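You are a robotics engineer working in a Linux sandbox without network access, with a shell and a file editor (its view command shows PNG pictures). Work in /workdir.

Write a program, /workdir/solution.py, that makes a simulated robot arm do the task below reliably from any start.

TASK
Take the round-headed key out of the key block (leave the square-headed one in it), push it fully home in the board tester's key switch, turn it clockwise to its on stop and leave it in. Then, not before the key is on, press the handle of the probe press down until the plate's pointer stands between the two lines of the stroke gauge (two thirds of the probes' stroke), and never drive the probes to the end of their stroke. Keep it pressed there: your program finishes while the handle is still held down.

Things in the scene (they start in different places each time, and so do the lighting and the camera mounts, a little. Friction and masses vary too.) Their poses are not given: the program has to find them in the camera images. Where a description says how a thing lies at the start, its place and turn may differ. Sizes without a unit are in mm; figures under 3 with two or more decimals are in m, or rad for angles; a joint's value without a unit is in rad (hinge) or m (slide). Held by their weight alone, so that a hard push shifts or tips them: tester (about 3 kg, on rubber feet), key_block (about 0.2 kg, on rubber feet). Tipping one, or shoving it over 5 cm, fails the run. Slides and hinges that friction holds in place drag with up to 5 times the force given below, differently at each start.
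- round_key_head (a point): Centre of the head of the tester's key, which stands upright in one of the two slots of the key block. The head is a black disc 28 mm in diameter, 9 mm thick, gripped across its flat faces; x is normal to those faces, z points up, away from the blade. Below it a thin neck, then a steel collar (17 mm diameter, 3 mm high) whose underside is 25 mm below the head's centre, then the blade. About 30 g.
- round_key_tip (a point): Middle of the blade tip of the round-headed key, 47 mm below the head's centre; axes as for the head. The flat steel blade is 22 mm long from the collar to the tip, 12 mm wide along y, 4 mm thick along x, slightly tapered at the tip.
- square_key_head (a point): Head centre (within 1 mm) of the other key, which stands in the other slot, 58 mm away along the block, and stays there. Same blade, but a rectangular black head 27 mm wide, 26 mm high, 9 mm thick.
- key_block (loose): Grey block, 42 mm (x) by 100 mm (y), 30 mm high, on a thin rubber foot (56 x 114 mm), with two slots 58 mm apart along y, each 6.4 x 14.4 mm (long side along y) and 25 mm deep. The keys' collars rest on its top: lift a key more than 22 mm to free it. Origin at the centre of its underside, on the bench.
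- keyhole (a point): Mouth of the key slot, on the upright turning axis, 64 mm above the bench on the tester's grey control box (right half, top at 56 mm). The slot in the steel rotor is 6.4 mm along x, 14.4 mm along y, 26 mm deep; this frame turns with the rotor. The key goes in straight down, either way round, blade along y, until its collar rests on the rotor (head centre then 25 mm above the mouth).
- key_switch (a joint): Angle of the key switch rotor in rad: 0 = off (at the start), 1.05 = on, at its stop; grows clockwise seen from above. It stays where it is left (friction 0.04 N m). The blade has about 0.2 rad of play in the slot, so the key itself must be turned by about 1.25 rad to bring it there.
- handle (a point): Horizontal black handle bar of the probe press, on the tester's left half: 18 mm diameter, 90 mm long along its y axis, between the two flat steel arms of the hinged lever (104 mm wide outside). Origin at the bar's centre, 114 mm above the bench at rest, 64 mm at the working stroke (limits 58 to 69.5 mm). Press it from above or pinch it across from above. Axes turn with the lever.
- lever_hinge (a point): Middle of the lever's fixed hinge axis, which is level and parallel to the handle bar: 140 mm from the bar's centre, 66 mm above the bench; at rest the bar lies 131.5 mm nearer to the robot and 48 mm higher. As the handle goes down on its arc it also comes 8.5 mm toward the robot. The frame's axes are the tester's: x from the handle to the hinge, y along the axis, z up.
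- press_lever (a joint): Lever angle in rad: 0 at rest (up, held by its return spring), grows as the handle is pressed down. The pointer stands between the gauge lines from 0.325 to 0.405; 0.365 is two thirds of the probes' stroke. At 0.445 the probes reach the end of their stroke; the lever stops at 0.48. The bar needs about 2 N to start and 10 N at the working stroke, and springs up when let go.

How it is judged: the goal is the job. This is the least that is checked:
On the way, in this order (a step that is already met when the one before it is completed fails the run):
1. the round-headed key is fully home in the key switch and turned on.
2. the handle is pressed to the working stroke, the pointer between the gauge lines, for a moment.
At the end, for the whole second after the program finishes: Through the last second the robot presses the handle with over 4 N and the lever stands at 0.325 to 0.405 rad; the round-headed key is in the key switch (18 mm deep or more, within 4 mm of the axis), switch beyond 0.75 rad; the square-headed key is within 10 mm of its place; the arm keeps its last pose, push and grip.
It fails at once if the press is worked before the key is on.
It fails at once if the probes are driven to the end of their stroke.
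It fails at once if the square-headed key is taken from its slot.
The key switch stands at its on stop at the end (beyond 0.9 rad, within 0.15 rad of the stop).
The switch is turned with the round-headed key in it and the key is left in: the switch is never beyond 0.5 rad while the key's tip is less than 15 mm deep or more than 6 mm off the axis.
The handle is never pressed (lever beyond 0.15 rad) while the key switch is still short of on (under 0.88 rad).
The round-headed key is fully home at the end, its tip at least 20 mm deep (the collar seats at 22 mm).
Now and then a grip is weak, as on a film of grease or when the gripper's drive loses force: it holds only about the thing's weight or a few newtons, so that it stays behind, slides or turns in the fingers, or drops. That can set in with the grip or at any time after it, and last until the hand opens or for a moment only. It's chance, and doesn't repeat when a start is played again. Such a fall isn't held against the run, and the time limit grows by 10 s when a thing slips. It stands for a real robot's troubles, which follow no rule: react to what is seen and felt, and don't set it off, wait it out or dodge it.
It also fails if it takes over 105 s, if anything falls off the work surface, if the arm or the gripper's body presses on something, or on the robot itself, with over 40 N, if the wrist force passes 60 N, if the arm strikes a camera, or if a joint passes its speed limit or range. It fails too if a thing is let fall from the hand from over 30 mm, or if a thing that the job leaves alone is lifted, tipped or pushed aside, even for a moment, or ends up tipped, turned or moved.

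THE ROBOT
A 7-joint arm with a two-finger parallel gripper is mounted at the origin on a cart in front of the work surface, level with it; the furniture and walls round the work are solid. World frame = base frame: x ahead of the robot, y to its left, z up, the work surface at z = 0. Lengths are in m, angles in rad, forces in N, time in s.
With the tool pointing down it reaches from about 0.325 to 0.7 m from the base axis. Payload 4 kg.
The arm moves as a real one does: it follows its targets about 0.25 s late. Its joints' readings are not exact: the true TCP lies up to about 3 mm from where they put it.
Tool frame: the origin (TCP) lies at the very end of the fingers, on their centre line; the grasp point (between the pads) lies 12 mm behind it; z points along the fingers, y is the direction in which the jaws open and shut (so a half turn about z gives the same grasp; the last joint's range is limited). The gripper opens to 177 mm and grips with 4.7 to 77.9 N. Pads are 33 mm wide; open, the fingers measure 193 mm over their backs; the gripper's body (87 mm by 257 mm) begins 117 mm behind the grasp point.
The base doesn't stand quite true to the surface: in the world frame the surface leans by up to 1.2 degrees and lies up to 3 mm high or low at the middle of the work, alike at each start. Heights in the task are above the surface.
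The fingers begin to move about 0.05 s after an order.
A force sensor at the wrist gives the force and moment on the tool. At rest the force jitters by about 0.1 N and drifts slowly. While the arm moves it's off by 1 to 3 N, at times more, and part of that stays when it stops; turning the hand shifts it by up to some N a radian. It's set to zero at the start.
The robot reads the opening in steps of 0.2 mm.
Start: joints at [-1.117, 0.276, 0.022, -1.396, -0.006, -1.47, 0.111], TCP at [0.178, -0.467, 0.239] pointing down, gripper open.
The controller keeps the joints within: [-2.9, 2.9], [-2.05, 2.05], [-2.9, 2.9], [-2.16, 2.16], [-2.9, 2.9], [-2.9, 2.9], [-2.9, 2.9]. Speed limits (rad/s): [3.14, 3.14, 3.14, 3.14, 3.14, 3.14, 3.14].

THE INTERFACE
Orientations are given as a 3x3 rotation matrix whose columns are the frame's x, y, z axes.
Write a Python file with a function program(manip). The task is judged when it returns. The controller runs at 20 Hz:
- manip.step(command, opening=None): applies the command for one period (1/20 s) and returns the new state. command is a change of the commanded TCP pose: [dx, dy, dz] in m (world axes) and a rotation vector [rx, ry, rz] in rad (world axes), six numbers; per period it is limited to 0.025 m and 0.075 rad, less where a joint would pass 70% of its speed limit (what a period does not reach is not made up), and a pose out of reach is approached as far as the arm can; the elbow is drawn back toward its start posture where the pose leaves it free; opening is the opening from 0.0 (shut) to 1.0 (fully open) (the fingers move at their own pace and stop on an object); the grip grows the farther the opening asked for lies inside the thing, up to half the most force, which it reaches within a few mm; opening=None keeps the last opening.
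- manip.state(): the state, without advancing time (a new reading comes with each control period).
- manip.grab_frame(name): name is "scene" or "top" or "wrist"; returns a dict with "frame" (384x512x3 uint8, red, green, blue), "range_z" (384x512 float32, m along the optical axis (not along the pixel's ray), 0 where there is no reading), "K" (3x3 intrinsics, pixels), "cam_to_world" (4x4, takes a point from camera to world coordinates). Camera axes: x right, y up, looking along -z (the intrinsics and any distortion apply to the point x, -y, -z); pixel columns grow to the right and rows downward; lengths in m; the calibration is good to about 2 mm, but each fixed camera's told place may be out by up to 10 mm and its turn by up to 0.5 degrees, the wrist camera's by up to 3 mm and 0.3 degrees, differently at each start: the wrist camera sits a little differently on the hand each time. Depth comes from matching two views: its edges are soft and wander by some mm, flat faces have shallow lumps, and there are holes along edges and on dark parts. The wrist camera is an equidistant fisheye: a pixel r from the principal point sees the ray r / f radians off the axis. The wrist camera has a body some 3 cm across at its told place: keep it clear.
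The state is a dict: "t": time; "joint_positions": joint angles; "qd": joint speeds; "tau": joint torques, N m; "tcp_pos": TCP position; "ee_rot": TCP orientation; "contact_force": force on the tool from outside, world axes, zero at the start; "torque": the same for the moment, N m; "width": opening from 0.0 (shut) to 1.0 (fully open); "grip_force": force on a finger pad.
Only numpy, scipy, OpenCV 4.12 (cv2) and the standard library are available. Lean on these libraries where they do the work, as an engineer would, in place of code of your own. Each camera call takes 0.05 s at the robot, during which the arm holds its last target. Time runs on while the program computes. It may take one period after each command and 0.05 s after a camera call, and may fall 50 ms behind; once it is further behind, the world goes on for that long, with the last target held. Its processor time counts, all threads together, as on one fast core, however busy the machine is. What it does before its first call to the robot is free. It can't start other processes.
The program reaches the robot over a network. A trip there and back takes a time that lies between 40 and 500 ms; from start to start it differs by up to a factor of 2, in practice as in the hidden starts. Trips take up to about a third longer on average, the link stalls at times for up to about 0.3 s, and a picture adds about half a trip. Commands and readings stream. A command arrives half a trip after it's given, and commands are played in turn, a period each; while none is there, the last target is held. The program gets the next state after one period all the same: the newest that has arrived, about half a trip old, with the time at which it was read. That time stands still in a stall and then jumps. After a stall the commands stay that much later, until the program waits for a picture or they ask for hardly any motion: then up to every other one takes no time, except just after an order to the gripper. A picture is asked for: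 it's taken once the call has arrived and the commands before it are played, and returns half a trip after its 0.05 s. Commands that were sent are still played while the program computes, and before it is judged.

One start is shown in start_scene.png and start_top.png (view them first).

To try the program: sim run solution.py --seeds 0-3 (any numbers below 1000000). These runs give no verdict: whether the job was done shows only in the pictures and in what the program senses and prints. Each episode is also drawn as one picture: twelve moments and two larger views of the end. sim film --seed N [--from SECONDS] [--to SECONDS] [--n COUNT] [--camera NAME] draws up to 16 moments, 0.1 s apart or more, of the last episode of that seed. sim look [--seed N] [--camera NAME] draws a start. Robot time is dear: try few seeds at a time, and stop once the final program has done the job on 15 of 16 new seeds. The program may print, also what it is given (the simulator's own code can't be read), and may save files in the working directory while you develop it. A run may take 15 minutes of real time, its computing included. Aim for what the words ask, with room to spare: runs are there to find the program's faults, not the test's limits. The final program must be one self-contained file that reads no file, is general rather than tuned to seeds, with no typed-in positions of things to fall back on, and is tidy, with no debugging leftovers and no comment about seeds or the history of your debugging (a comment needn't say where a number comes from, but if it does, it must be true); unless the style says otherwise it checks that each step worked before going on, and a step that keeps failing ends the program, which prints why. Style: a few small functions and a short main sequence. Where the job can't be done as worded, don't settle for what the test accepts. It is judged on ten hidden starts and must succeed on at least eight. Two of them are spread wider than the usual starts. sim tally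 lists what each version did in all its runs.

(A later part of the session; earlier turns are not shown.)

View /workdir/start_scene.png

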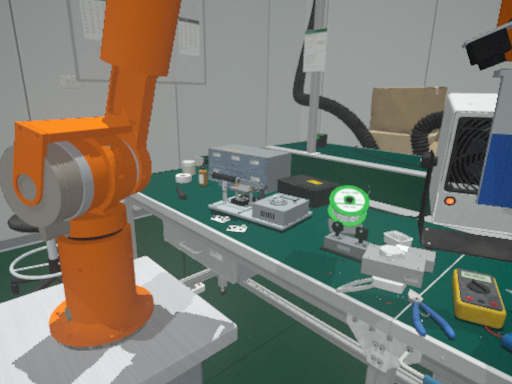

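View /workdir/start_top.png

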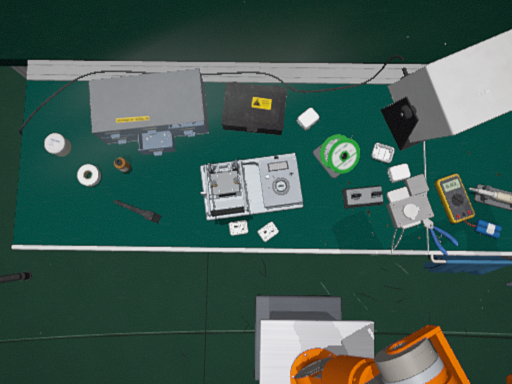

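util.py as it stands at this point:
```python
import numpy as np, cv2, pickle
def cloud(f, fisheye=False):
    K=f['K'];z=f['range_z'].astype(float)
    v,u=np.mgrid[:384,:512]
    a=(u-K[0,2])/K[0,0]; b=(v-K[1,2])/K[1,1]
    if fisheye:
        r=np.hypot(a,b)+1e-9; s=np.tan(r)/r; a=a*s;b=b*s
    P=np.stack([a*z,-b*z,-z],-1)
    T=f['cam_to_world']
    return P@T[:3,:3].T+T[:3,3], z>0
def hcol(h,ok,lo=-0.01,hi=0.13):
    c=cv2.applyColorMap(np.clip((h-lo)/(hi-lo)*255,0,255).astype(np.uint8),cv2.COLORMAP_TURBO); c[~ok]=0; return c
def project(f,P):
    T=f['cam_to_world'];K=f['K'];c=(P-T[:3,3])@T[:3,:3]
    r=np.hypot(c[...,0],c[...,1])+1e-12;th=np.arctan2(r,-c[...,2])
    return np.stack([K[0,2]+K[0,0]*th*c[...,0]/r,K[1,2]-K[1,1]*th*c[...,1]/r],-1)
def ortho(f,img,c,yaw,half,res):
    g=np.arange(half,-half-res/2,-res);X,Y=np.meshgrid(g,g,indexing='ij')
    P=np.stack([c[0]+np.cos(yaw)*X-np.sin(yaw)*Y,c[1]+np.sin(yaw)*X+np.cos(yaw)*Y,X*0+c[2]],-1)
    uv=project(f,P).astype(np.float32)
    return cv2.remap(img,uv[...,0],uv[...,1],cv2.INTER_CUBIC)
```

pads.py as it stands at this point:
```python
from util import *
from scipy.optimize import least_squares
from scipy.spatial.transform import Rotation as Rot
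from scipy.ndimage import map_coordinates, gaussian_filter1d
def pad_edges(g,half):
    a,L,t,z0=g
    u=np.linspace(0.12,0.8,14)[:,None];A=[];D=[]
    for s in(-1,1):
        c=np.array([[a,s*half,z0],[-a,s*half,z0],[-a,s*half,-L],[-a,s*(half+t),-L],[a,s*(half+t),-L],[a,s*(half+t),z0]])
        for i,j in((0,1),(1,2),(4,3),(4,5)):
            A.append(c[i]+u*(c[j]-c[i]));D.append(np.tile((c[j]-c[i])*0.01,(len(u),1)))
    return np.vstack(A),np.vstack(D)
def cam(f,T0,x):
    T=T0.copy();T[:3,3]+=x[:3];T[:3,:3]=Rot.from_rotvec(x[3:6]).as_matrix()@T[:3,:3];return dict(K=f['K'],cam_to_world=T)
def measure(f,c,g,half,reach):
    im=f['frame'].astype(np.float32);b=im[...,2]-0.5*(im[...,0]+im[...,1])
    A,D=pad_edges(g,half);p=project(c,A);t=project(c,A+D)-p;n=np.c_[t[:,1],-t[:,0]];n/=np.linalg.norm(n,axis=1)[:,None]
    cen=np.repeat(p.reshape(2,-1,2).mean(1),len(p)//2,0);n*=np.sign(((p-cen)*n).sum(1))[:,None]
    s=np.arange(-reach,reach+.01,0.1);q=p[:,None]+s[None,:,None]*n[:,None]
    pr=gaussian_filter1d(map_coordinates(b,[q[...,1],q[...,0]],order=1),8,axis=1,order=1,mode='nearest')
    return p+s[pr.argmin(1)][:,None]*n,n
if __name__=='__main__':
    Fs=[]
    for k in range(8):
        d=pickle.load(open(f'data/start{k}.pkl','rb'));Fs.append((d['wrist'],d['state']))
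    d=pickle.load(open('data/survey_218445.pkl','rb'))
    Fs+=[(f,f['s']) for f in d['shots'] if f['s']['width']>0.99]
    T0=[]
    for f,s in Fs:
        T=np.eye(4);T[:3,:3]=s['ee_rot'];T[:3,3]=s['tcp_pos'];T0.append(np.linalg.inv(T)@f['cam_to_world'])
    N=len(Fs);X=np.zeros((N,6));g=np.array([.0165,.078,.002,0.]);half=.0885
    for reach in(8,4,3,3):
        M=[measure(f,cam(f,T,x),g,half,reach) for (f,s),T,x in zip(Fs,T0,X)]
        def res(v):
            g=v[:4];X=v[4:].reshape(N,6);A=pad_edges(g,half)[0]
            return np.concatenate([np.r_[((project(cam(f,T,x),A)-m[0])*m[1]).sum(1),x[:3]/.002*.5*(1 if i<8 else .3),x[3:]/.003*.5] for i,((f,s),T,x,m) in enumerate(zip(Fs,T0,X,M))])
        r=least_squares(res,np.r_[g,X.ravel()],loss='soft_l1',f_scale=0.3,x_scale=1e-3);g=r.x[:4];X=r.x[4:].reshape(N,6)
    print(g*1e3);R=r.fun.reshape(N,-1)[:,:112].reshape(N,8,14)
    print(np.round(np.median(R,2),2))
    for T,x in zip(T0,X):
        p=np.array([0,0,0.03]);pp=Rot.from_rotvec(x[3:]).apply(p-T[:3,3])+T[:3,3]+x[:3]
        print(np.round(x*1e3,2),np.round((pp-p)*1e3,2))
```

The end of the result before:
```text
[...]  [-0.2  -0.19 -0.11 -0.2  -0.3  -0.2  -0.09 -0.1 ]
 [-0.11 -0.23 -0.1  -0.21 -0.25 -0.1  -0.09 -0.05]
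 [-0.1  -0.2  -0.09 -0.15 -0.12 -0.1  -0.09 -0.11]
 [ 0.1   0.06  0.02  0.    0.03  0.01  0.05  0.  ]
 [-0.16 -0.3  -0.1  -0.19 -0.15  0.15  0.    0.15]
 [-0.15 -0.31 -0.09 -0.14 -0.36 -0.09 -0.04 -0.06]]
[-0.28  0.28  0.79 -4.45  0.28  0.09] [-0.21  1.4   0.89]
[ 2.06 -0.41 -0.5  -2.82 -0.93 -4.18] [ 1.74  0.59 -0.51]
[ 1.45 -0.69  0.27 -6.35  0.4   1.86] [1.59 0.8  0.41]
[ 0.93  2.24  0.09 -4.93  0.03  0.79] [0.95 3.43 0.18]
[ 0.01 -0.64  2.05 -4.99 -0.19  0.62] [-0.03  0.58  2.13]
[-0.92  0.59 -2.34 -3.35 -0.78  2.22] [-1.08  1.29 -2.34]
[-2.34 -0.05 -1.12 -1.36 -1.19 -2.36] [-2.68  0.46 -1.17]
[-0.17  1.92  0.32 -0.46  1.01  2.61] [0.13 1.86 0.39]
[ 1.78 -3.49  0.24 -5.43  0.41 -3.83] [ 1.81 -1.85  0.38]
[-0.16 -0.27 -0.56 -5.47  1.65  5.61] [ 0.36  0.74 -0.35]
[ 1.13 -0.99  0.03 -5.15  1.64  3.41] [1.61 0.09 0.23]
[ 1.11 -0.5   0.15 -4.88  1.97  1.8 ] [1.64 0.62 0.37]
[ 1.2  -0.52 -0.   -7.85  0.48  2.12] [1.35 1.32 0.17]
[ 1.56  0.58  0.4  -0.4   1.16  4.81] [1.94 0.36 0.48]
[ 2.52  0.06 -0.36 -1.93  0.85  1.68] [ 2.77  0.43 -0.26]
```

```bash
cd /workdir; python3 - <<'E'
s=open('pads.py').read()
s=s.replace("a,L,t,z0=g","a,L,t,z0,dh=g;half=half+dh").replace("v[:4]","v[:5]").replace("v[4:]","v[5:]").replace("r.x[:4]","r.x[:5]").replace("r.x[4:]","r.x[5:]").replace(".002,0.])",".002,0.,0])")
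s=s.replace("    N=len(Fs)","    T0=[T0[0]]*len(Fs);print(T0[0].round(5))\n    N=len(Fs)")
s+='''
    ims=[]
    for i in (1,5,9,13):
        f=Fs[i][0];im=cv2.resize(f['frame'][...,::-1],None,fx=8,fy=8,interpolation=cv2.INTER_CUBIC)
        for p in project(cam(f,T0[i],X[i]),pad_edges(g,half)[0]):cv2.circle(im,tuple(((p+.5)*8-.5).round().astype(int)),2,(0,0,255),-1)
        for p in M[i][0]:cv2.circle(im,tuple(((p+.5)*8-.5).round().astype(int)),1,(0,255,255),-1)
        ims.append(np.hstack([im[195*8:290*8,65*8:150*8],im[195*8:290*8,330*8:415*8]]))
    cv2.imwrite('pics/a.png',np.vstack(ims[::2]))
'''
open('pads.py','w').write(s)
E
python3 pads.py
```

View /workdir/pics/a.png

```text
[[-3.6000e-04  9.7978e-01  2.0010e-01  6.7540e-02]
 [ 1.0000e+00  3.4000e-04  1.6000e-04  1.8690e-02]
 [ 8.0000e-05  2.0010e-01 -9.7978e-01 -2.2389e-01]
 [ 0.0000e+00  0.0000e+00  0.0000e+00  1.0000e+00]]
[14.6592547  76.54075439  2.80969242 -5.34488316 -0.47828578]
[[ 0.25 -0.2   0.05 -0.    0.09  0.01 -0.   -0.  ]
 [ 0.44  0.4   0.11  0.05  0.01  0.16 -0.11  0.1 ]
 [ 0.16 -0.09  0.   -0.01  0.03 -0.    0.   -0.  ]
 [ 0.39 -0.15  0.   -0.09 -0.    0.1   0.05  0.05]
 [ 0.2   0.37 -0.    0.09 -0.05  0.15 -0.    0.09]
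 [ 0.5   0.5   0.    0.15  0.1   0.2   0.05  0.1 ]
 [ 0.35  0.75  0.09  0.12  0.05  0.11 -0.    0.09]
 [ 0.46  0.11  0.04  0.05  0.14  0.09  0.1   0.01]
 [ 0.09  0.21  0.01  0.2   0.   -0.09 -0.01 -0.01]
 [-0.2  -0.2  -0.09 -0.19 -0.31 -0.2  -0.1  -0.09]
 [-0.11 -0.23 -0.1  -0.21 -0.25 -0.1  -0.1  -0.05]
 [-0.11 -0.2  -0.08 -0.14 -0.11 -0.1  -0.09 -0.1 ]
 [ 0.09  0.05  0.01  0.    0.05 -0.    0.    0.  ]
 [-0.15 -0.29 -0.11 -0.15 -0.15  0.15 -0.    0.15]
 [-0.2  -0.29 -0.1  -0.14 -0.36 -0.06 -0.07 -0.05]]
[-0.62  0.17  0.77 -4.46  0.17  0.08] [-0.58  1.3   0.86]
[ 1.69 -0.52 -0.52 -2.9  -1.04 -4.21] [ 1.35  0.5  -0.54]
[ 1.09 -0.79  0.25 -6.36  0.36  1.86] [1.22 0.7  0.39]
[ 0.57  2.12  0.06 -4.89 -0.02  0.78] [0.58 3.31 0.14]
[-0.35 -0.75  2.02 -4.96 -0.26  0.65] [-0.4   0.47  2.1 ]
[-1.26  0.5  -2.34 -3.26 -0.89  2.29] [-1.45  1.18 -2.34]
[-2.68 -0.14 -1.14 -1.33 -1.2  -2.31] [-3.03  0.36 -1.19]
[-0.5   1.79  0.28 -0.49  0.89  2.59] [-0.22  1.74  0.35]
[ 1.05 -1.08  0.18 -7.42  0.32  0.45] [1.14 0.78 0.34]
[ 0.77 -0.28  0.1  -4.09  1.97  2.79] [1.32 0.57 0.3 ]
[ 0.82 -0.5   0.09 -5.12  1.56  2.83] [1.27 0.61 0.29]
[ 0.78 -0.54  0.09 -5.04  1.9   1.8 ] [1.29 0.62 0.31]
[ 1.06 -1.12  0.21 -7.87  0.46  1.71] [1.2  0.76 0.38]
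[ 0.88  0.54  0.31 -0.33  1.13  4.18] [1.25 0.34 0.39]
[ 1.12  0.21  0.36 -1.4  -0.11  2.5 ] [1.14 0.4  0.37]
```

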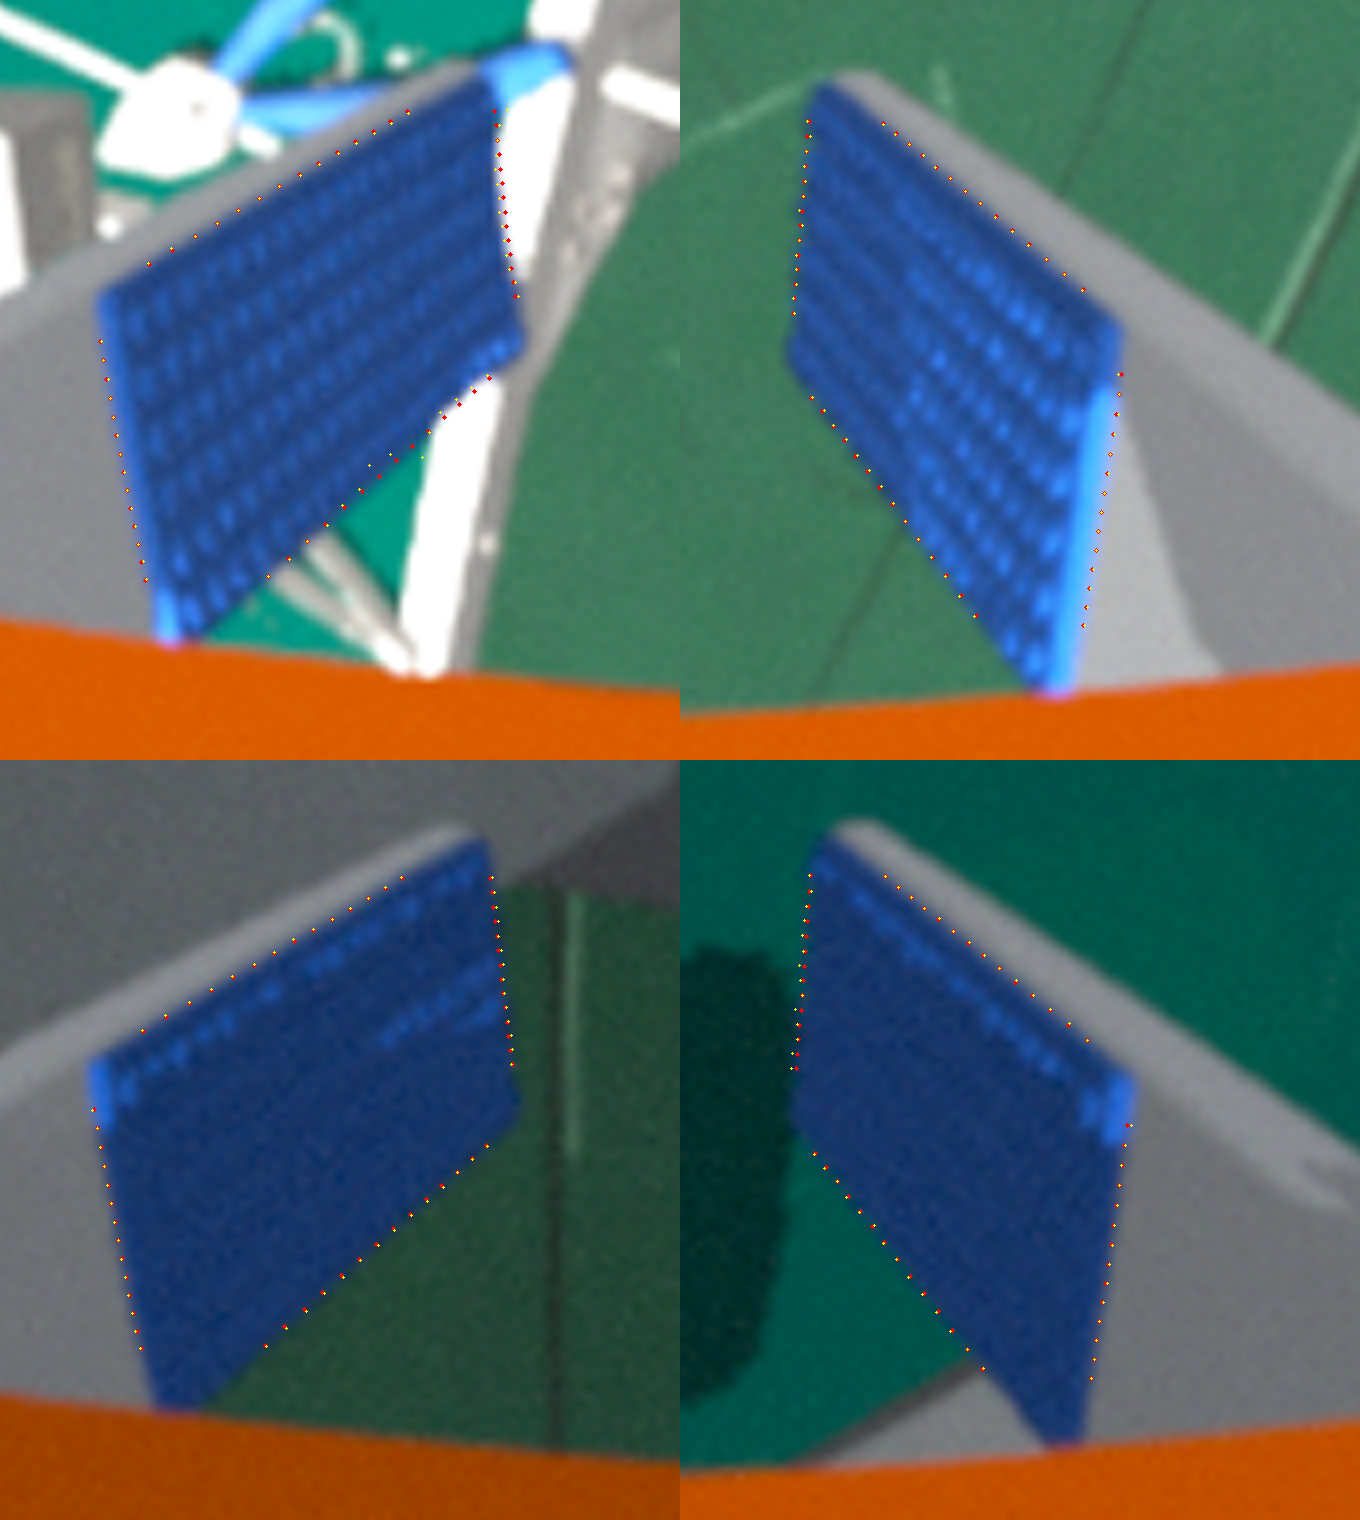

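```bash
cd /workdir; cat > v.py <<'E'
from util import *
d=pickle.load(open('data/survey_218445.pkl','rb'))
L=d['log']
off=np.array([-1.83,0.17,2.3])
for l in L:
    if 8.9<l['t']<12.3 or 15<l['t']<16.4: print(round(l['t'],2),np.round((l['tcp_pos']-l['cp'])*1e3-off,2),np.round(l['cp']*1e3),round(l['width']*177,1),np.round(l['contact_force'],1),np.round(l['torque'][2],3))
print([ (round(l['t'],1),round(l['torque'][2],2)) for l in L if 16.4<l['t']<19.8][::4])
S={f['name']:f for f in d['shots']};T=d['T']
ims=[]
for n in('h0','k90hi'):
    f=S[n];P,ok=cloud(f,True);P=P[ok];P=P[P[:,2]<0.14]
    a=T[3]+0.02;R=np.array([[np.cos(a),np.sin(a)],[-np.sin(a),np.cos(a)]])
    q=(P[:,:2]-[T[1]-0.0098,T[2]-0.002])@R.T*1e3;h=P[:,2]-0.0046
    im=np.zeros((440,680,3),np.uint8);o=np.argsort(h);c=hcol(h[:,None],np.ones((len(h),1),bool))[:,0]
    for i in o:cv2.circle(im,(int((250-q[i,1])*2),int((130-q[i,0])*2)),2,tuple(map(int,c[i])),-1)
    for g in range(-100,260,50):cv2.line(im,((250-g)*2,0),((250-g)*2,440),(255,255,255));cv2.line(im,(0,(130-g)*2),(680,(130-g)*2),(255,255,255))
    ims.append(im)
    m=(h>0.11)&(abs(q[:,1]-156)<35);print(q[m].mean(0),np.percentile(h[m],[50,90]))
    for nm,(x0,x1,y0,y1) in dict(base=(-40,60,65,95),plate=(10,50,145,165),box=(30,40,-40,-10)).items():
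        m=(q[:,0]>x0)&(q[:,0]<x1)&(q[:,1]>y0)&(q[:,1]<y1);print(nm,np.median(h[m]))
cv2.imwrite('pics/a.png',np.vstack(ims))
E
python3 v.py
```

View /workdir/pics/a.png

```text
8.93 [24.51  3.52  0.77] [349.  46. 100.] 176.9 [-4.7 -5.9  0. ] 0.052
8.97 [18.2   2.71  0.79] [349.  46. 100.] 176.9 [-2.7 -7.   0.7] 0.052
9.03 [12.74  2.05  0.8 ] [349.  46. 100.] 176.9 [-2.6 -6.2  0.6] 0.066
9.08 [8.28 1.47 0.64] [349.  46. 100.] 176.9 [-3.2 -6.3  0.4] 0.053
9.12 [6.04 1.15 0.5 ] [349.  46. 100.] 176.9 [-2.1 -5.8  0.4] 0.066
9.18 [3.88 0.82 0.35] [349.  46. 100.] 176.9 [-2.1 -5.9  0.1] 0.025
9.23 [2.66 0.6  0.24] [349.  46. 100.] 176.9 [-2.2 -5.7 -0.2] 0.054
9.67 [-2.68 -0.45  0.05] [351.  47. 100.] 176.9 [-2.  -6.1  0. ] 0.063
9.72 [-9.55 -1.36  0.05] [358.  48. 100.] 176.9 [-2.  -6.  -0.3] 0.05
9.78 [-19.58  -2.67   0.06] [368.  49. 100.] 176.9 [-1.9 -6.  -0.1] 0.051
9.83 [-31.78  -4.26   0.06] [380.  50. 100.] 176.9 [-1.9 -6.1  0. ] 0.052
9.88 [-45.01  -6.     0.05] [393.  52. 100.] 176.9 [-1.9 -5.9 -0.1] 0.059
9.93 [-58.22  -7.72   0.07] [407.  54. 100.] 174.8 [-1.7 -6.  -0.1] 0.065
9.97 [-7.038e+01 -9.350e+00  5.000e-02] [419.  55. 100.] 167.5 [-2.3 -5.9  0.4] 0.061
10.03 [-79.48 -10.65  -0.28] [429.  57. 100.] 156.9 [-2.8 -5.  -1.1] 0.048
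10.08 [-82.92 -11.12  -0.2 ] [436.  58. 100.] 147.2 [-2.7 -5.3 -0.1] 0.051
10.12 [-8.082e+01 -1.079e+01 -5.000e-02] [438.  58. 100.] 139.0 [-2.6 -5.2 -0.9] 0.044
10.18 [-73.54  -9.7    0.17] [438.  58. 100.] 129.1 [-3.  -5.1  0. ] 0.065
10.22 [-66.48  -8.36   0.24] [438.  58. 100.] 120.9 [-3.7 -5.3 -0.1] 0.064
10.28 [-55.01  -6.16   0.36] [438.  58. 100.] 109.3 [-3.6 -6.6  0. ] 0.06
10.33 [-42.44  -3.38   0.4 ] [438.  58. 100.] 97.6 [-1.6 -5.5 -0.4] 0.065
10.38 [-32.77  -1.64   0.31] [438.  58. 100.] 89.2 [-1.7 -6.  -0.9] 0.063
10.43 [-21.28  -0.36   0.34] [438.  58. 100.] 77.6 [-0.4 -5.   0.1] 0.052
10.47 [-16.41  -0.13   0.19] [438.  58. 100.] 70.9 [-0.3 -4.8 -0.2] 0.062
10.51 [-11.59   0.05  -0.  ] [438.  58. 100.] 62.7 [-0.9 -6.9  0.2] 0.069
10.57 [-6.71  1.27 -0.17] [438.  58. 100.] 49.4 [-1.5 -5.7  0.3] 0.061
10.62 [-4.41  1.31 -0.19] [438.  58. 100.] 40.7 [-1.1 -5.8  0.1] 0.066
10.68 [-2.62  0.63 -0.14] [438.  58. 100.] 36.9 [-1.3 -5.8  0.6] 0.06
10.72 [-1.78  0.13 -0.1 ] [438.  58. 100.] 36.0 [-1.6 -6.1  0.2] 0.052
10.78 [-1.11 -0.16 -0.06] [438.  58. 100.] 35.6 [-2.3 -6.   0.2] 0.047
10.82 [-0.69 -0.3  -0.  ] [438.  58. 100.] 35.6 [-2.1 -6.   0. ] 0.055
10.88 [-0.29 -0.43  0.04] [438.  58. 100.] 35.3 [-2.  -5.6  0.3] 0.058
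10.92 [-0.13 -0.48  0.08] [438.  58. 100.] 35.3 [-1.8 -5.7 -0. ] 0.066
10.97 [ 0.03 -0.54  0.1 ] [438.  58. 100.] 35.3 [-1.9 -5.8 -0.1] 0.071
11.03 [ 0.13 -0.62  0.12] [438.  58. 100.] 35.3 [-1.9 -5.8 -0.1] 0.045
11.07 [ 0.18 -0.66  0.13] [438.  58. 100.] 35.3 [-2.1 -5.6 -0.4] 0.054
11.12 [ 0.25 -0.73  0.15] [438.  58. 100.] 35.3 [-2.  -6.  -0.2] 0.068
11.18 [ 0.2  -0.55  0.13] [438.  58. 100.] 35.3 [-2.2 -5.6 -0.5] 0.073
11.22 [ 0.16 -0.42  0.09] [438.  58. 100.] 35.3 [-2.  -5.7 -0.3] 0.064
11.28 [ 0.13 -0.32  0.09] [438.  58. 100.] 35.3 [-2.4 -5.8 -0.3] 0.056
11.33 [ 0.1  -0.22  0.07] [438.  58. 100.] 35.3 [-2.3 -5.8 -0.4] 0.053
11.38 [ 0.09 -0.16  0.06] [438.  58. 100.] 35.3 [-2.4 -5.8 -0.3] 0.045
11.43 [ 0.06 -0.12  0.04] [438.  58. 100.] 35.3 [-2.1 -5.9 -0.4] 0.061
11.47 [ 0.05 -0.1   0.05] [438.  58. 100.] 35.3 [-2.3 -5.7 -0.5] 0.047
11.53 [ 0.03 -0.06  0.04] [438.  58. 100.] 35.3 [-2.3 -5.8 -0.2] 0.047
11.58 [ 0.03 -0.06  0.04] [438.  58. 100.] 35.3 [-2.1 -5.7 -0.4] 0.045
11.62 [ 0.03 -0.04  0.04] [438.  58. 100.] 35.3 [-2.3 -5.7 -0.4] 0.07
11.68 [ 0.01 -0.03  0.04] [438.  58. 100.] 35.3 [-2.2 -5.9 -0.3] 0.064
11.72 [ 0.   -0.04  0.02] [438.  58. 100.] 35.3 [-2.2 -5.7 -0.2] 0.041
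12.16 [-0.07 -1.43 -0.5 ] [438.  59. 101.] 35.3 [-2.1 -5.6 -0.3] 0.049
12.21 [-0.28 -5.49 -2.03] [438.  63. 102.] 35.3 [-2.2 -5.7 -0.2] 0.075
12.27 [ -0.61 -11.86  -4.43] [439.  70. 104.] 35.3 [-2.1 -5.9 -0.3] 0.065
15.05 [ 0.54 -0.74  1.23] [446. 218. 100.] 175.4 [-3.  -5.3  0.3] 0.056
15.09 [ 0.42 -0.56  0.94] [446. 218. 100.] 176.3 [-3.1 -4.9  0.2] 0.051
15.15 [ 0.32 -0.38  0.67] [446. 218. 100.] 176.7 [-3.4 -5.   0. ] 0.073
15.19 [ 0.24 -0.27  0.52] [446. 218. 100.] 176.9 [-2.8 -5.   0.2] 0.055
15.23 [ 0.18 -0.21  0.41] [446. 218. 100.] 176.9 [-2.8 -5.4  0. ] 0.04
15.29 [ 0.11 -0.1   0.3 ] [446. 218. 100.] 176.9 [-2.9 -5.1  0.1] 0.044
15.33 [ 0.08 -0.07  0.24] [446. 218. 100.] 176.9 [-2.9 -5.2  0. ] 0.061
15.4 [-0.   -0.04  0.14] [446. 218. 100.] 176.9 [-2.9 -5.3  0.1] 0.046
15.45 [-0.06 -0.05  0.08] [446. 218. 100.] 176.9 [-2.7 -5.1  0.1] 0.05
15.5 [-0.14 -0.07  0.01] [446. 218. 100.] 176.9 [-2.9 -5.4  0. ] 0.067
15.53 [-0.17 -0.08 -0.03] [446. 218. 100.] 176.9 [-3.  -5.4 -0.1] 0.059
15.6 [-0.25 -0.12 -0.1 ] [446. 218. 100.] 176.9 [-2.8 -5.6  0.1] 0.055
15.64 [-0.3  -0.16 -0.15] [446. 218. 100.] 176.9 [-2.6 -5.4 -0.1] 0.07
15.7 [-0.36 -0.2  -0.2 ] [446. 218. 100.] 176.9 [-2.7 -5.2  0. ] 0.051
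15.75 [-0.41 -0.23 -0.25] [446. 218. 100.] 176.9 [-2.4 -5.3 -0.1] 0.044
15.78 [-0.44 -0.27 -0.27] [446. 218. 100.] 176.9 [-2.6 -5.1 -0.2] 0.065
15.84 [-0.52 -0.32 -0.33] [446. 218. 100.] 176.9 [-2.7 -5.  -0.2] 0.058
15.89 [-0.57 -0.36 -0.37] [446. 218. 100.] 176.9 [-2.7 -5.1 -0.1] 0.061
16.34 [-0.72 -0.46 -0.5 ] [446. 218. 100.] 176.9 [-2.8 -5.3  0.1] 0.04
16.38 [-0.61 -0.4  -0.42] [446. 218. 100.] 176.9 [-3.1 -5.4  0. ] 0.056
[(16.5, np.float64(0.06)), (16.7, np.float64(0.05)), (16.9, np.float64(0.03)), (17.1, np.float64(0.06)), (17.3, np.float64(0.08)), (17.5, np.float64(0.05)), (17.7, np.float64(0.06)), (17.9, np.float64(0.05)), (18.1, np.float64(0.03)), (18.3, np.float64(0.02)), (18.5, np.float64(0.03)), (18.7, np.float64(0.03)), (18.9, np.float64(0.01)), (19.1, np.float64(0.01)), (19.3, np.float64(0.02))]
[-56.3651977  156.37726716] [0.12112607 0.12253927]
base 0.01623405900357227
plate 0.06549754509607941
box 0.05649892059737215
[137.02614792 167.64806194] [0.12302571 0.12928762]
base 0.01642617392111167
plate 0.06524999318593266
box 0.060740246611244324
```

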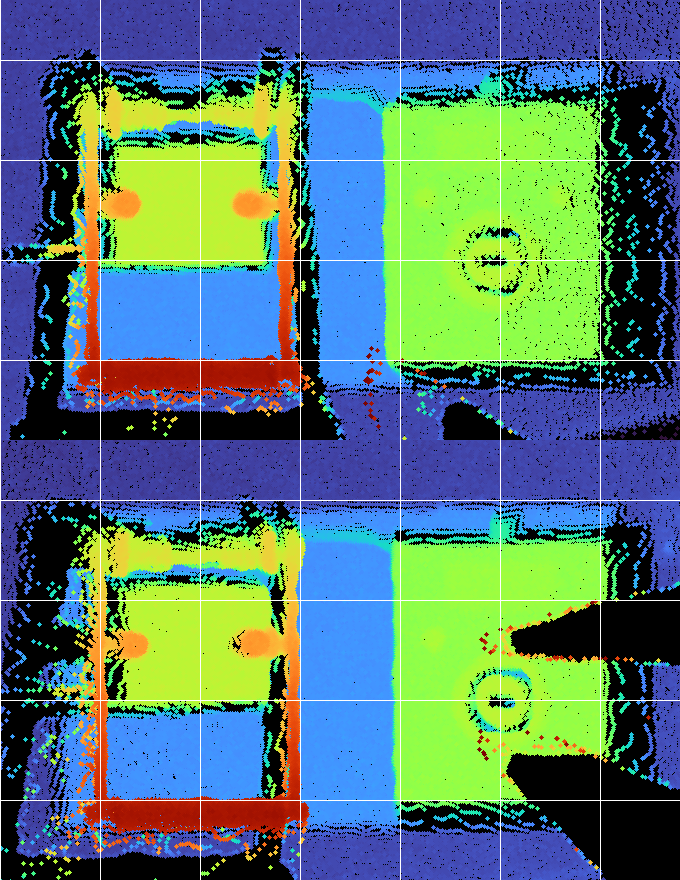

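```bash
cd /workdir; cat > solution.py <<'E'
"""Move the round-headed key into the tester's key switch, turn it on, then hold the probe press down."""
from collections import namedtuple

import cv2
import numpy as np
from scipy.ndimage import gaussian_filter1d, map_coordinates
from scipy.optimize import least_squares
from scipy.spatial.transform import Rotation

MM = 1e-3
PERIOD = 0.05
UP = np.array([0.0, 0.0, 1.0])
QUARTER = np.pi / 2

# The hand.
FULL_OPENING = 177 * MM
CAMERA_IN_HAND = np.array([67.5, 18.7, -224.0]) * MM
PAD_X, PAD_TIP, PAD_HEEL = 14.7 * MM, -5.3 * MM, -76.5 * MM    # outline of the blue pads
PAD_FACE, PAD_BACK = 88.0 * MM, 90.8 * MM                      # with the hand fully open
TRAVEL_HEIGHT = 160 * MM
MIN_REACH = 0.30

# The keys, their block and the switch.
HEAD_RADIUS, HEAD_THICKNESS = 14 * MM, 9 * MM
HEAD_ABOVE_SEAT, BLADE = 25 * MM, 22 * MM
GRIP_DEPTH = 19 * MM        # fingertips below the head's centre, just clear of the collar
BLOCK_HEIGHT, SLOT_OFFSET = 30 * MM, 29 * MM
BOX_HEIGHT, MOUTH_HEIGHT, BEZEL_RADIUS = 56 * MM, 64 * MM, 24.7 * MM
KEY_TURN = 1.25

# The press; the handle's place is in the tester's frame, counted from the keyhole.
HANDLE = np.array([-55.5, 152.0, 0.0]) * MM
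BAR_RADIUS, BAR_AT_REST, BAR_AT_WORK, BAR_SWING = 9 * MM, 114 * MM, 64 * MM, 8.5 * MM

# Shapes seen from above, as (x from, x to, y from, y to, height) in mm; None is "any height".
TESTER_SHAPE = [(-75, 105, -72, 230, 0), (-60, 92, -60, 214, 16), (-51, 80, -54, 54, 56),
                (-70, 100, 96, 230, None), (-42, -10, 118, 186, 16), (-3, 58, 116, 188, 65),
                (-62, -49, 108, 196, 118)]
BLOCK_SHAPE = [(-34, 34, -60, 60, 0), (-21, 21, -50, 50, 30), (-5, 5, -42, -16, 60), (-5, 5, 16, 42, 60)]

Pose = namedtuple("Pose", "pos yaw")


class Failure(Exception):
    """A step of the job cannot be completed."""


def turned(yaw, vector):
    """The vector (or rows of vectors) turned about the vertical."""
    return Rotation.from_euler("z", yaw).apply(vector)


def hand_rotation(yaw, tilt=0.0):
    """The tool pointing down with its x axis at yaw, then tilted about the jaws' axis."""
    return Rotation.from_euler("ZXY", [yaw, np.pi, tilt])


def wrapped(angle, period=np.pi):
    return (angle + period / 2) % period - period / 2


# ---------------------------------------------------------------- seeing

class View:
    """One picture with its points in world coordinates."""

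    def __init__(self, shot, fisheye=True, mount_error=np.eye(4)):
        self.rgb = shot["frame"].astype(np.float32)
        self.K = shot["K"]
        self.pose = shot["cam_to_world"] @ mount_error
        depth = shot["range_z"]
        row, col = np.indices(depth.shape)
        x, y = (col - self.K[0, 2]) / self.K[0, 0], (row - self.K[1, 2]) / self.K[1, 1]
        angle = np.hypot(x, y) + 1e-9
        stretch = np.tan(angle) / angle if fisheye else 1.0
        self.rays = np.dstack([x * stretch, -y * stretch, -np.ones_like(x)]) @ self.pose[:3, :3].T
        self.xyz = self.pose[:3, 3] + self.rays * depth[..., None]
        self.valid = depth > 0
        self.points = self.xyz[self.valid]
        self.shade = np.log(self.rgb.max(axis=2) + 10)

    def project(self, points):
        return fisheye_pixels(self.K, self.pose, points)

    def on_level(self, z):
        """Where each pixel's ray meets the level z."""
        return self.pose[:3, 3] + self.rays * ((z - self.pose[2, 3]) / self.rays[..., 2:])

    def patch(self, pose, half_x, half_y):
        """The points over a rectangle centred on the pose."""
        near = self.points[(np.abs(self.points[:, :2] - pose.pos[:2]) < half_x + half_y).all(axis=1)]
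        local = turned(-pose.yaw, near - pose.pos)
        inside = near[(np.abs(local[:, 0]) < half_x) & (np.abs(local[:, 1]) < half_y)]
        if len(inside) < 10:
            raise Failure("no depth readings where a surface should be")
        return inside


def fisheye_pixels(K, pose, points):
    x, y, z = ((points - pose[:3, 3]) @ pose[:3, :3]).T
    radius = np.hypot(x, y) + 1e-12
    scale = np.arctan2(radius, -z) / radius
    return np.column_stack([K[0, 2] + K[0, 0] * scale * x, K[1, 2] - K[1, 1] * scale * y])


def fit_outline(image, outline, scale, reaches):
    """Fit an outline to the edges where the image rises from inside to outside.

    outline(x) gives its pixels and the pixels a little further out; x starts at zero and is of
    the size scale. Returns x and the share of the outline that was found on an edge.
    """
    x = np.zeros(len(scale))
    for reach in reaches:
        pixels, outer = outline(x)
        normals = (outer - pixels) / np.linalg.norm(outer - pixels, axis=1, keepdims=True)
        steps = np.arange(-reach, reach + 0.01, 0.1)
        probes = pixels[:, None] + steps[:, None] * normals[:, None]
        profiles = map_coordinates(image, [probes[..., 1], probes[..., 0]], order=1)
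        slopes = gaussian_filter1d(profiles, 8, axis=1, order=1, mode="nearest")
        edges = pixels + steps[slopes.argmax(axis=1), None] * normals
        fit = least_squares(lambda x: np.r_[((outline(x)[0] - edges) * normals).sum(axis=1), 0.5 * x / scale],
                            x, loss="soft_l1", f_scale=0.3, x_scale=scale, max_nfev=15)
        x = fit.x
    return x, np.mean(np.abs(fit.fun[:len(edges)]) < 0.8)


def calibrate_mount(shot):
    """The wrist camera's true pose in its told frame, from the outline of the open hand's pads."""
    along = np.linspace(0.12, 0.8, 14)[:, None]
    points, outward = [], []
    for side in (-1, 1):
        edges = [((PAD_X, PAD_FACE, PAD_TIP), (-PAD_X, PAD_FACE, PAD_TIP), (0, -1, 0)),
                 ((-PAD_X, PAD_FACE, PAD_TIP), (-PAD_X, PAD_FACE, PAD_HEEL), (-1, -1, 0)),
                 ((PAD_X, PAD_BACK, PAD_HEEL), (-PAD_X, PAD_BACK, PAD_HEEL), (0, 1, 0)),
                 ((PAD_X, PAD_BACK, PAD_HEEL), (PAD_X, PAD_BACK, PAD_TIP), (1, 0.5, 0))]
        for start, end, out in np.array(edges) * [1, side, 1]:
            points.append(start + along * (end - start))
            outward.append(np.tile(out * MM, (len(along), 1)))
    points, outward = np.vstack(points), np.vstack(outward)

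    def error(x):
        transform = np.eye(4)
        transform[:3, :3], transform[:3, 3] = Rotation.from_rotvec(x[3:]).as_matrix(), x[:3]
        return transform

    def outline(x):
        pose = shot["cam_to_hand"] @ error(x)
        return fisheye_pixels(shot["K"], pose, points), fisheye_pixels(shot["K"], pose, points + outward)

    not_blue = shot["frame"] @ np.array([0.5, 0.5, -1.0])
    x, support = fit_outline(not_blue, outline, np.repeat([2 * MM, 0.002], 3), (8, 4, 3))
    if support < 0.6:
        raise Failure("the finger pads are not seen clearly enough to calibrate the wrist camera")
    return error(x)


def fit_bench(points):
    """The plane z = a x + b y + c of the work surface."""
    points = points[np.abs(points[:, 2]) < 0.04][::5]
    design = np.column_stack([points[:, :2], np.ones(len(points))])
    plane = np.array([0.0, 0.0, np.percentile(points[:, 2], 30)])
    for tolerance in np.array([15, 8, 5, 4]) * MM:
        on_it = np.abs(design @ plane - points[:, 2]) < tolerance
        plane = np.linalg.lstsq(design[on_it], points[on_it, 2], rcond=None)[0]
    return plane


def find_shape(points, shape, corner, size, cell, yaws):
    """The pose on the bench at which a shape best fits the height map of an area, and the misfit."""
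    points = points[((points[:, :2] > corner) & (points[:, :2] < np.add(corner, size))).all(axis=1)]
    plane = fit_bench(points)
    heights = np.clip(points[:, 2] - points[:, :2] @ plane[:2] - plane[2], 0, 0.13)
    grid = dict(bins=np.round(np.divide(size, cell)).astype(int), range=np.c_[corner, np.add(corner, size)])
    count = np.histogram2d(*points[:, :2].T, **grid)[0]
    total = np.histogram2d(*points[:, :2].T, weights=heights, **grid)[0]
    n = int(np.hypot(*np.abs(np.reshape(shape[0][:4], (2, 2))).max(axis=1)) * MM / cell) + 1
    seen = np.pad(count > 0, n).astype(np.float32)
    height = np.pad(total / np.maximum(count, 1), n).astype(np.float32)
    u, v = np.mgrid[-n:n + 1, -n:n + 1] * cell / MM
    fits = []
    for yaw in yaws:
        x, y = u * np.cos(yaw) + v * np.sin(yaw), v * np.cos(yaw) - u * np.sin(yaw)
        model, known = np.zeros((2, *u.shape), np.float32)
        for x0, x1, y0, y1, top in shape:
            part = (x >= x0) & (x <= x1) & (y >= y0) & (y <= y1)
            model[part], known[part] = (top or 0) * MM, top is not None
        model = cv2.GaussianBlur(model, (0, 0), 1.0)
        unseen_cost = (15 * MM) ** 2
        terms = [(height ** 2, known), (-2 * height, known * model), (seen, known * (model ** 2 - unseen_cost))]
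        cost = sum(cv2.matchTemplate(a, b, cv2.TM_CCORR) for a, b in terms) / known.sum() + unseen_cost
        best = np.unravel_index(cost.argmin(), cost.shape)
        fits.append((np.sqrt(max(cost[best], 0)), *(corner + (np.array(best) + 0.5) * cell), yaw))
    misfit, x, y, yaw = min(fits)
    return Pose(np.array([x, y, plane @ [x, y, 1]]), yaw), misfit


def find_in_overview(view, name, shape, max_yaw, yaw_step):
    pose, misfit = find_shape(view.points, shape, (0.25, -0.5), (0.56, 1.0), 4 * MM,
                              np.arange(-max_yaw, max_yaw, yaw_step))
    print(name, pose, misfit)
    if misfit > 20 * MM:
        raise Failure(f"the {name} is not in the overhead picture")
    return pose


def refine_shape(view, name, shape, rough, radius):
    pose, misfit = find_shape(view.points, shape, rough.pos[:2] - radius, (2 * radius,) * 2, 2 * MM,
                              rough.yaw + np.arange(-0.14, 0.15, 0.02))
    print(name, pose, misfit)
    if misfit > 20 * MM or np.linalg.norm((pose.pos - rough.pos)[:2]) > 40 * MM:
        raise Failure(f"the wrist camera does not find the {name} where the overhead camera saw it")
    return pose


def head_pixels(view, centre, radius):
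    """Mask of the black, raised pixels within a radius of where a key's head is expected."""
    near = np.linalg.norm(view.on_level(centre[2]) - centre, axis=2) < radius
    raised = view.valid & (view.xyz[..., 2] > centre[2] - 5 * MM) & (view.xyz[..., 2] < centre[2] + 35 * MM)
    if np.sum(near & raised) < 30:
        return near & raised
    low = view.valid & (view.xyz[..., 2] < centre[2] - 18 * MM)
    black = view.shade < np.percentile(view.shade[near & raised], 50) + 0.55
    return near & black & ~low


def roundness(view, head):
    """How much better a round head than a square one covers the black shape there, seen at a slant."""
    mask = head_pixels(view, head.pos, 30 * MM)
    col, row = np.round(view.project(head.pos[None])[0]).astype(int)
    window = cv2.getRectSubPix(mask.astype(np.float32), (61, 61), (int(col), int(row)))
    window = 2 * cv2.resize(window, None, fx=4, fy=4) - 1
    angles = np.linspace(0, 2 * np.pi, 32)
    disc = HEAD_RADIUS * np.column_stack([np.cos(angles), np.sin(angles)])
    square = np.array([[1, 1], [1, -1], [-1, -1], [-1, 1]]) * [13.5 * MM, 13 * MM]
    scores = []
    for face in (disc, square):
        solid = np.vstack([np.insert(face, 0, side * HEAD_THICKNESS / 2, axis=1) for side in (-1, 1)])
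        pixels = (view.project(head.pos + turned(head.yaw, solid)) - [col, row]) * 4 + 100
        silhouette = np.zeros((201, 201), np.float32)
        cv2.fillConvexPoly(silhouette, cv2.convexHull(np.round(pixels).astype(np.int32)), 1.0)
        scores.append(cv2.matchTemplate(window, silhouette, cv2.TM_CCORR).max())
    print("scores", scores)
    return (scores[0] - scores[1]) / max(*scores, 1.0)


def measure_head(view, expected):
    """The pose of an upright key's head seen from straight above, or None if it is not there."""
    mask = head_pixels(view, expected.pos, 22 * MM)
    if mask.sum() < 100:
        return None
    blob = view.on_level(expected.pos[2])[mask]
    axis = np.linalg.eigh(np.cov(blob[:, :2].T))[1][:, 0]
    yaw = expected.yaw + wrapped(np.arctan2(axis[1], axis[0]) - expected.yaw)
    faces = [(side * HEAD_THICKNESS / 2, y, 0) for side in (-1, 1) for y in np.linspace(-11, 11, 12) * MM]
    ends = [(x, side * HEAD_RADIUS, 0) for side in (-1, 1) for x in np.linspace(-2.5, 2.5, 6) * MM]
    rim = np.array(faces + ends)
    outward = np.repeat([(-1, 0, 0), (1, 0, 0), (0, -1, 0), (0, 1, 0)], (12, 12, 6, 6), axis=0) * MM

    def outline(x):
        centre = blob.mean(axis=0) + [x[0], x[1], 0]
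        return [view.project(centre + turned(yaw + x[2], points)) for points in (rim, rim + outward)]

    x, support = fit_outline(view.shade, outline, np.array([3 * MM, 3 * MM, 0.2]), (3, 2))
    head = Pose(blob.mean(axis=0) + [x[0], x[1], 0], yaw + x[2])
    top = np.percentile(view.xyz[mask & view.valid][:, 2], 85)
    print("head", head, x, support, top - HEAD_RADIUS, mask.sum())
    if support < 0.5:
        return None
    return head


def measure_keyhole(view, rough):
    """The mouth of the keyhole, from the round bezel on the control box."""
    tester = refine_shape(view, "tester", TESTER_SHAPE[:3], rough, 0.12)
    box_top = np.median(view.patch(tester, 45 * MM, 45 * MM)[:, 2])
    centre = np.append(tester.pos[:2], box_top + 2 * MM)
    angles = np.linspace(0, 2 * np.pi, 72, endpoint=False)
    circle = np.column_stack([np.cos(angles), np.sin(angles), 0 * angles])

    def outline(x):
        return [view.project(centre + [x[0], x[1], 0] + (BEZEL_RADIUS + x[2] + out) * circle) for out in (0, MM)]

    x, support = fit_outline(view.shade, outline, np.array([5, 5, 0.5]) * MM, (5, 3, 2))
    print("keyhole", centre + [x[0], x[1], 0], x, support)
    if support < 0.5:
        raise Failure("the key switch's bezel is not seen clearly")
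    return Pose(np.append(centre[:2] + x[:2], box_top + MOUTH_HEIGHT - BOX_HEIGHT), tester.yaw)


# ---------------------------------------------------------------- moving

class Arm:
    """Keeps the commanded pose as position, yaw and tilt, and the latest reading."""

    def __init__(self, manip):
        self.manip = manip
        self.mount_error = np.eye(4)
        self.cam_to_hand = None
        for _ in range(8):
            self.state = manip.step(np.zeros(6), 1.0)
        rotation = self.state["ee_rot"]
        self.pos, self.rotation = self.state["tcp_pos"].copy(), Rotation.from_matrix(rotation)
        self.yaw, self.tilt = np.arctan2(rotation[1, 0], rotation[0, 0]), 0.0

    @property
    def gap(self):
        return self.state["width"] * FULL_OPENING

    def step(self, pos=None, yaw=None, tilt=None):
        pos = self.pos if pos is None else pos
        self.yaw = self.yaw if yaw is None else yaw
        self.tilt = self.tilt if tilt is None else tilt
        rotation = hand_rotation(self.yaw, self.tilt)
        self.state = self.manip.step(np.r_[pos - self.pos, (rotation * self.rotation.inv()).as_rotvec()])
        self.pos, self.rotation = np.array(pos), rotation

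    def move(self, pos, yaw=None, tilt=None, speed=0.25):
        start = np.r_[self.pos, self.yaw, self.tilt]
        change = np.r_[pos, self.yaw if yaw is None else yaw, self.tilt if tilt is None else tilt] - start
        duration = max(np.linalg.norm(change[:3]) / speed, np.linalg.norm(change[3:]) / 1.1)
        ticks = int(duration / PERIOD) + 6
        pace = np.minimum(np.minimum(np.arange(1, ticks + 1), np.arange(ticks, 0, -1)), 6)
        for share in np.cumsum(pace) / pace.sum():
            target = start + share * change
            self.step(target[:3], *target[3:])

    def wait(self, seconds):
        for _ in range(round(seconds / PERIOD)):
            self.step()

    def settle(self, tolerance=1.0 * MM):
        """Wait until the hand has arrived."""
        for _ in range(50):
            self.step()
            turn = (Rotation.from_matrix(self.state["ee_rot"]) * self.rotation.inv()).magnitude()
            if np.linalg.norm(self.state["tcp_pos"] - self.pos) + 0.1 * turn < tolerance:
                return
        print("settle", self.state["tcp_pos"] - self.pos, turn)

    def open_to(self, gap):
        self.state = self.manip.step(np.zeros(6), max(gap, 0.0) / FULL_OPENING)

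    def look(self):
        self.settle(2 * MM)
        return View(self.manip.grab_frame("wrist"), mount_error=self.mount_error)

    def look_down_on(self, point, yaw, height):
        """A picture with the camera straight above the point and the fingertips at a height."""
        offset = hand_rotation(yaw).apply(CAMERA_IN_HAND)
        self.move(np.append(point[:2] - offset[:2], height), yaw)
        return self.look()

    def force(self):
        return self.state["contact_force"]

    def feel_down(self, z, speed, limit):
        """Lower the hand to z; stop where something pushes back with the limit. True on contact."""
        resting = self.force()[2]
        for _ in range(int((self.pos[2] - z) / speed / PERIOD) + 30):
            self.step(np.append(self.pos[:2], max(z, self.pos[2] - speed * PERIOD)))
            reached = self.state["tcp_pos"][2]
            if self.force()[2] - resting > limit:
                self.step(np.append(self.pos[:2], reached))
                return True
            if reached < z + 0.4 * MM:
                break
        return False


# ---------------------------------------------------------------- the job

def find_round_key(arm, rough):
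    yaw = rough.yaw + QUARTER
    spot = rough.pos + turned(rough.yaw, [-0.16, -CAMERA_IN_HAND[0], 0])
    spot[:2] *= max(1.0, MIN_REACH / np.linalg.norm(spot[:2]))
    arm.move(np.append(spot[:2], TRAVEL_HEIGHT), yaw)
    arm.settle(2 * MM)
    shot = arm.manip.grab_frame("wrist")
    arm.mount_error = calibrate_mount(dict(shot, cam_to_hand=arm.cam_to_hand))
    view = View(shot, mount_error=arm.mount_error)
    block = refine_shape(view, "key block", BLOCK_SHAPE, rough, 0.1)
    top = np.median(view.patch(block, 15 * MM, 12 * MM)[:, 2])
    print("block height", top - block.pos[2], arm.mount_error[:3, 3])
    centre = np.append(block.pos[:2], top + HEAD_ABOVE_SEAT)
    heads = [Pose(centre + turned(block.yaw, [0, side * SLOT_OFFSET, 0]), block.yaw) for side in (-1, 1)]
    scores = [roundness(view, head) for head in heads]
    print("roundness", scores)
    return heads[int(np.argmax(scores))]


def grip(arm, head, squeeze):
    arm.open_to(28 * MM)
    arm.move(head.pos + 22 * MM * UP, head.yaw + QUARTER)
    arm.settle(2 * MM)
    arm.move(head.pos - GRIP_DEPTH * UP, speed=0.08)
    arm.settle()
    arm.open_to(HEAD_THICKNESS - squeeze)
    arm.wait(0.8)
    print("grip", arm.gap, arm.state["grip_force"])


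def program(manip):
    overview = View(manip.grab_frame("top"), fisheye=False)
    tester = find_in_overview(overview, "tester", TESTER_SHAPE, 1.2, 0.08)
    block = find_in_overview(overview, "key block", BLOCK_SHAPE, QUARTER, 0.1)
    arm = Arm(manip)
    hand = np.eye(4)
    shot = manip.grab_frame("wrist")
    hand[:3, :3], hand[:3, 3] = arm.state["ee_rot"], arm.state["tcp_pos"]
    arm.cam_to_hand = np.linalg.inv(hand) @ shot["cam_to_world"]
    print(arm.cam_to_hand.round(5), arm.pos)
    head = find_round_key(arm, block)
    arm.open_to(28 * MM)
    head = measure_head(arm.look_down_on(head.pos, head.yaw + QUARTER, 0.115), head)
    grip(arm, head, 1.0 * MM)
    arm.look()
    arm.move(arm.pos + 30 * MM * UP, speed=0.05)
    arm.move(np.append(arm.pos[:2], 0.13))
    keyhole = measure_keyhole(arm.look_down_on(tester.pos, tester.yaw + QUARTER, 0.13), tester)
    seat = keyhole.pos[2] + HEAD_ABOVE_SEAT - GRIP_DEPTH
    arm.move(np.append(keyhole.pos[:2], 0.13), keyhole.yaw + QUARTER)
    arm.settle()
    print(arm.feel_down(seat + BLADE + 2 * MM, 0.025, 5))
    arm.look()
    print(arm.feel_down(seat + BLADE - 4 * MM, 0.006, 5), arm.pos[2] - seat)
    print(arm.feel_down(seat + 2 * MM, 0.02, 5), arm.pos[2] - seat)
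    print(arm.feel_down(seat - 5 * MM, 0.005, 25), arm.pos[2] - seat)
    arm.open_to(0)
    arm.wait(0.5)
    yaw = arm.yaw
    arm.move(arm.pos, yaw - 1.0)
    for _ in range(60):
        arm.step(yaw=arm.yaw - 0.008)
        if abs(arm.state["torque"][2]) > 0.5:
            break
    print("turned", yaw - arm.yaw)
    arm.wait(0.5)
    arm.open_to(28 * MM)
    arm.wait(0.6)
    arm.move(np.append(arm.pos[:2], 0.15))
    expected = Pose(keyhole.pos + HEAD_ABOVE_SEAT * UP, keyhole.yaw - 1.1)
    head = measure_head(arm.look_down_on(expected.pos, arm.yaw, 0.15), expected)
    print("key", head.yaw - keyhole.yaw, head.pos - keyhole.pos)
    bar = keyhole.pos + turned(keyhole.yaw, HANDLE)
    bench = keyhole.pos[2] - MOUTH_HEIGHT
    arm.open_to(0)
    arm.look_down_on(bar, keyhole.yaw, 0.15)
    arm.move(np.append(bar[:2], 0.15))
    arm.move(np.append(bar[:2], bench + 0.128))
    arm.look()
    arm.move(np.append((bar + turned(keyhole.yaw, [-BAR_SWING, 0, 0]))[:2], bench + 0.074), speed=0.025)
    arm.look()
    print(arm.force())
E
cat > wrap.py <<'E'

import pickle as _pk, traceback as _tb, builtins as _b
np.set_printoptions(precision=4,suppress=True,linewidth=200)
_inner=program
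class _Rec:
    def __init__(s,m): s.m=m;s.log=[];s.shots=[];s.op=None
    def step(s,c,opening=None):
        if opening is not None:s.op=opening
        if '_tamper' in globals(): c,opening=_tamper(s,c,opening)
        st=s.m.step(c,opening);s.log.append(dict(st,cmd=np.array(c),op=s.op));return st
    def state(s):return s.m.state()
    def grab_frame(s,n):
        f=s.m.grab_frame(n);s.shots.append(dict(f,name=n,s=s.m.state()));return f
def program(manip):
    global print
    r=_Rec(manip);lines=[]
    def print(*a):
        _b.print('%.1f'%(r.log[-1]['t'] if r.log else 0),*a)
    try:_inner(r)
    except Exception:_b.print(_tb.format_exc())
    tag='%04x'%(int(r.shots[0]['frame'].astype(np.int64).sum())%65536)
    _b.print('tag',tag)
    _pk.dump(dict(log=r.log,shots=r.shots),open('data/run_%s.pkl'%tag,'wb'))
E
cat solution.py wrap.py > dev.py; sim run dev.py --seeds 1
```

```text
seed 1: ran (29.49 s, 0.53 s of it while the program computed)
  peaks (forces smoothed over 0.04 s; joint_speed as a share of its limit): {'wrist_N': 2.12, 'joint_speed': 0.27}
  printed:
    0.0 tester Pose(pos=array([ 0.532 ,  0.222 , -0.0012]), yaw=np.float64(0.16000000000000125)) 0.0082807625
    0.0 key block Pose(pos=array([ 0.432 ,  0.038 , -0.0006]), yaw=np.float64(0.5292036732051053)) 0.006278695
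    1.0 [[-0.0004  0.9798  0.2002  0.0675]
     [ 1.      0.0004  0.0001  0.0187]
     [ 0.0001  0.2002 -0.9798 -0.2238]
     [ 0.      0.      0.      1.    ]] [ 0.1802 -0.4673  0.2362]
    7.4 settle [-0.0019  0.0002  0.0023] 0.003910273466462714
    7.4 key block Pose(pos=array([0.433 , 0.029 , 0.0031]), yaw=np.float64(0.5892036732051054)) 0.011304323
    7.4 block height 0.030587119804430386 [0.0031 0.0005 0.    ]
    7.4 scores [np.float32(4679.5625), np.float32(4741.4062)]
    7.4 scores [np.float32(3958.5312), np.float32(3533.25)]
    7.4 roundness [np.float32(-0.013043335), np.float32(0.1074341)]
    11.5 settle [-0.0017  0.0002  0.0023] 0.004006800817723005
    11.5 head Pose(pos=array([0.4179, 0.0512, 0.0587]), yaw=np.float64(0.560898244907041)) [-0.0001 -0.      0.0032] 1.0 0.0582123659748212 291
    15.3 settle [-0.0018  0.0003  0.0023] 0.004013311508617081
    18.6 settle [-0.0019  0.0002  0.0022] 0.003929282734159123
    19.4 grip 0.008836031567080044 35.639133215881884
    21.9 settle [-0.0016  0.0003  0.0023] 0.004216549028587171
    27.2 settle [-0.002   0.0002  0.0022] 0.0033190043668411937
    27.2 tester Pose(pos=array([0.495 , 0.341 , 0.0014]), yaw=np.float64(0.30000000000000127)) 0.01797255
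    Traceback (most recent call last):
      File "/workdir/dev.py", line 472, in program
        try:_inner(r)
            ~~~~~~^^^
      File "/workdir/dev.py", line 419, in program
        keyhole = measure_keyhole(arm.look_down_on(tester.pos, tester.yaw + QUARTER, 0.13), tester)
      File "/workdir/dev.py", line 274, in measure_keyhole
        tester = refine_shape(view, "tester", TESTER_SHAPE[:3], rough, 0.12)
      File "/workdir/dev.py", line 211, in refine_shape
        raise Failure(f"the wrist camera does not find the {name} where the overhead camera saw it")
    program.Failure: the wrist camera does not find the tester where the overhead camera saw it
    
    tag f74c
seed 1 drawn, picture: /workdir/pics/film_10_1.png
1 run
```

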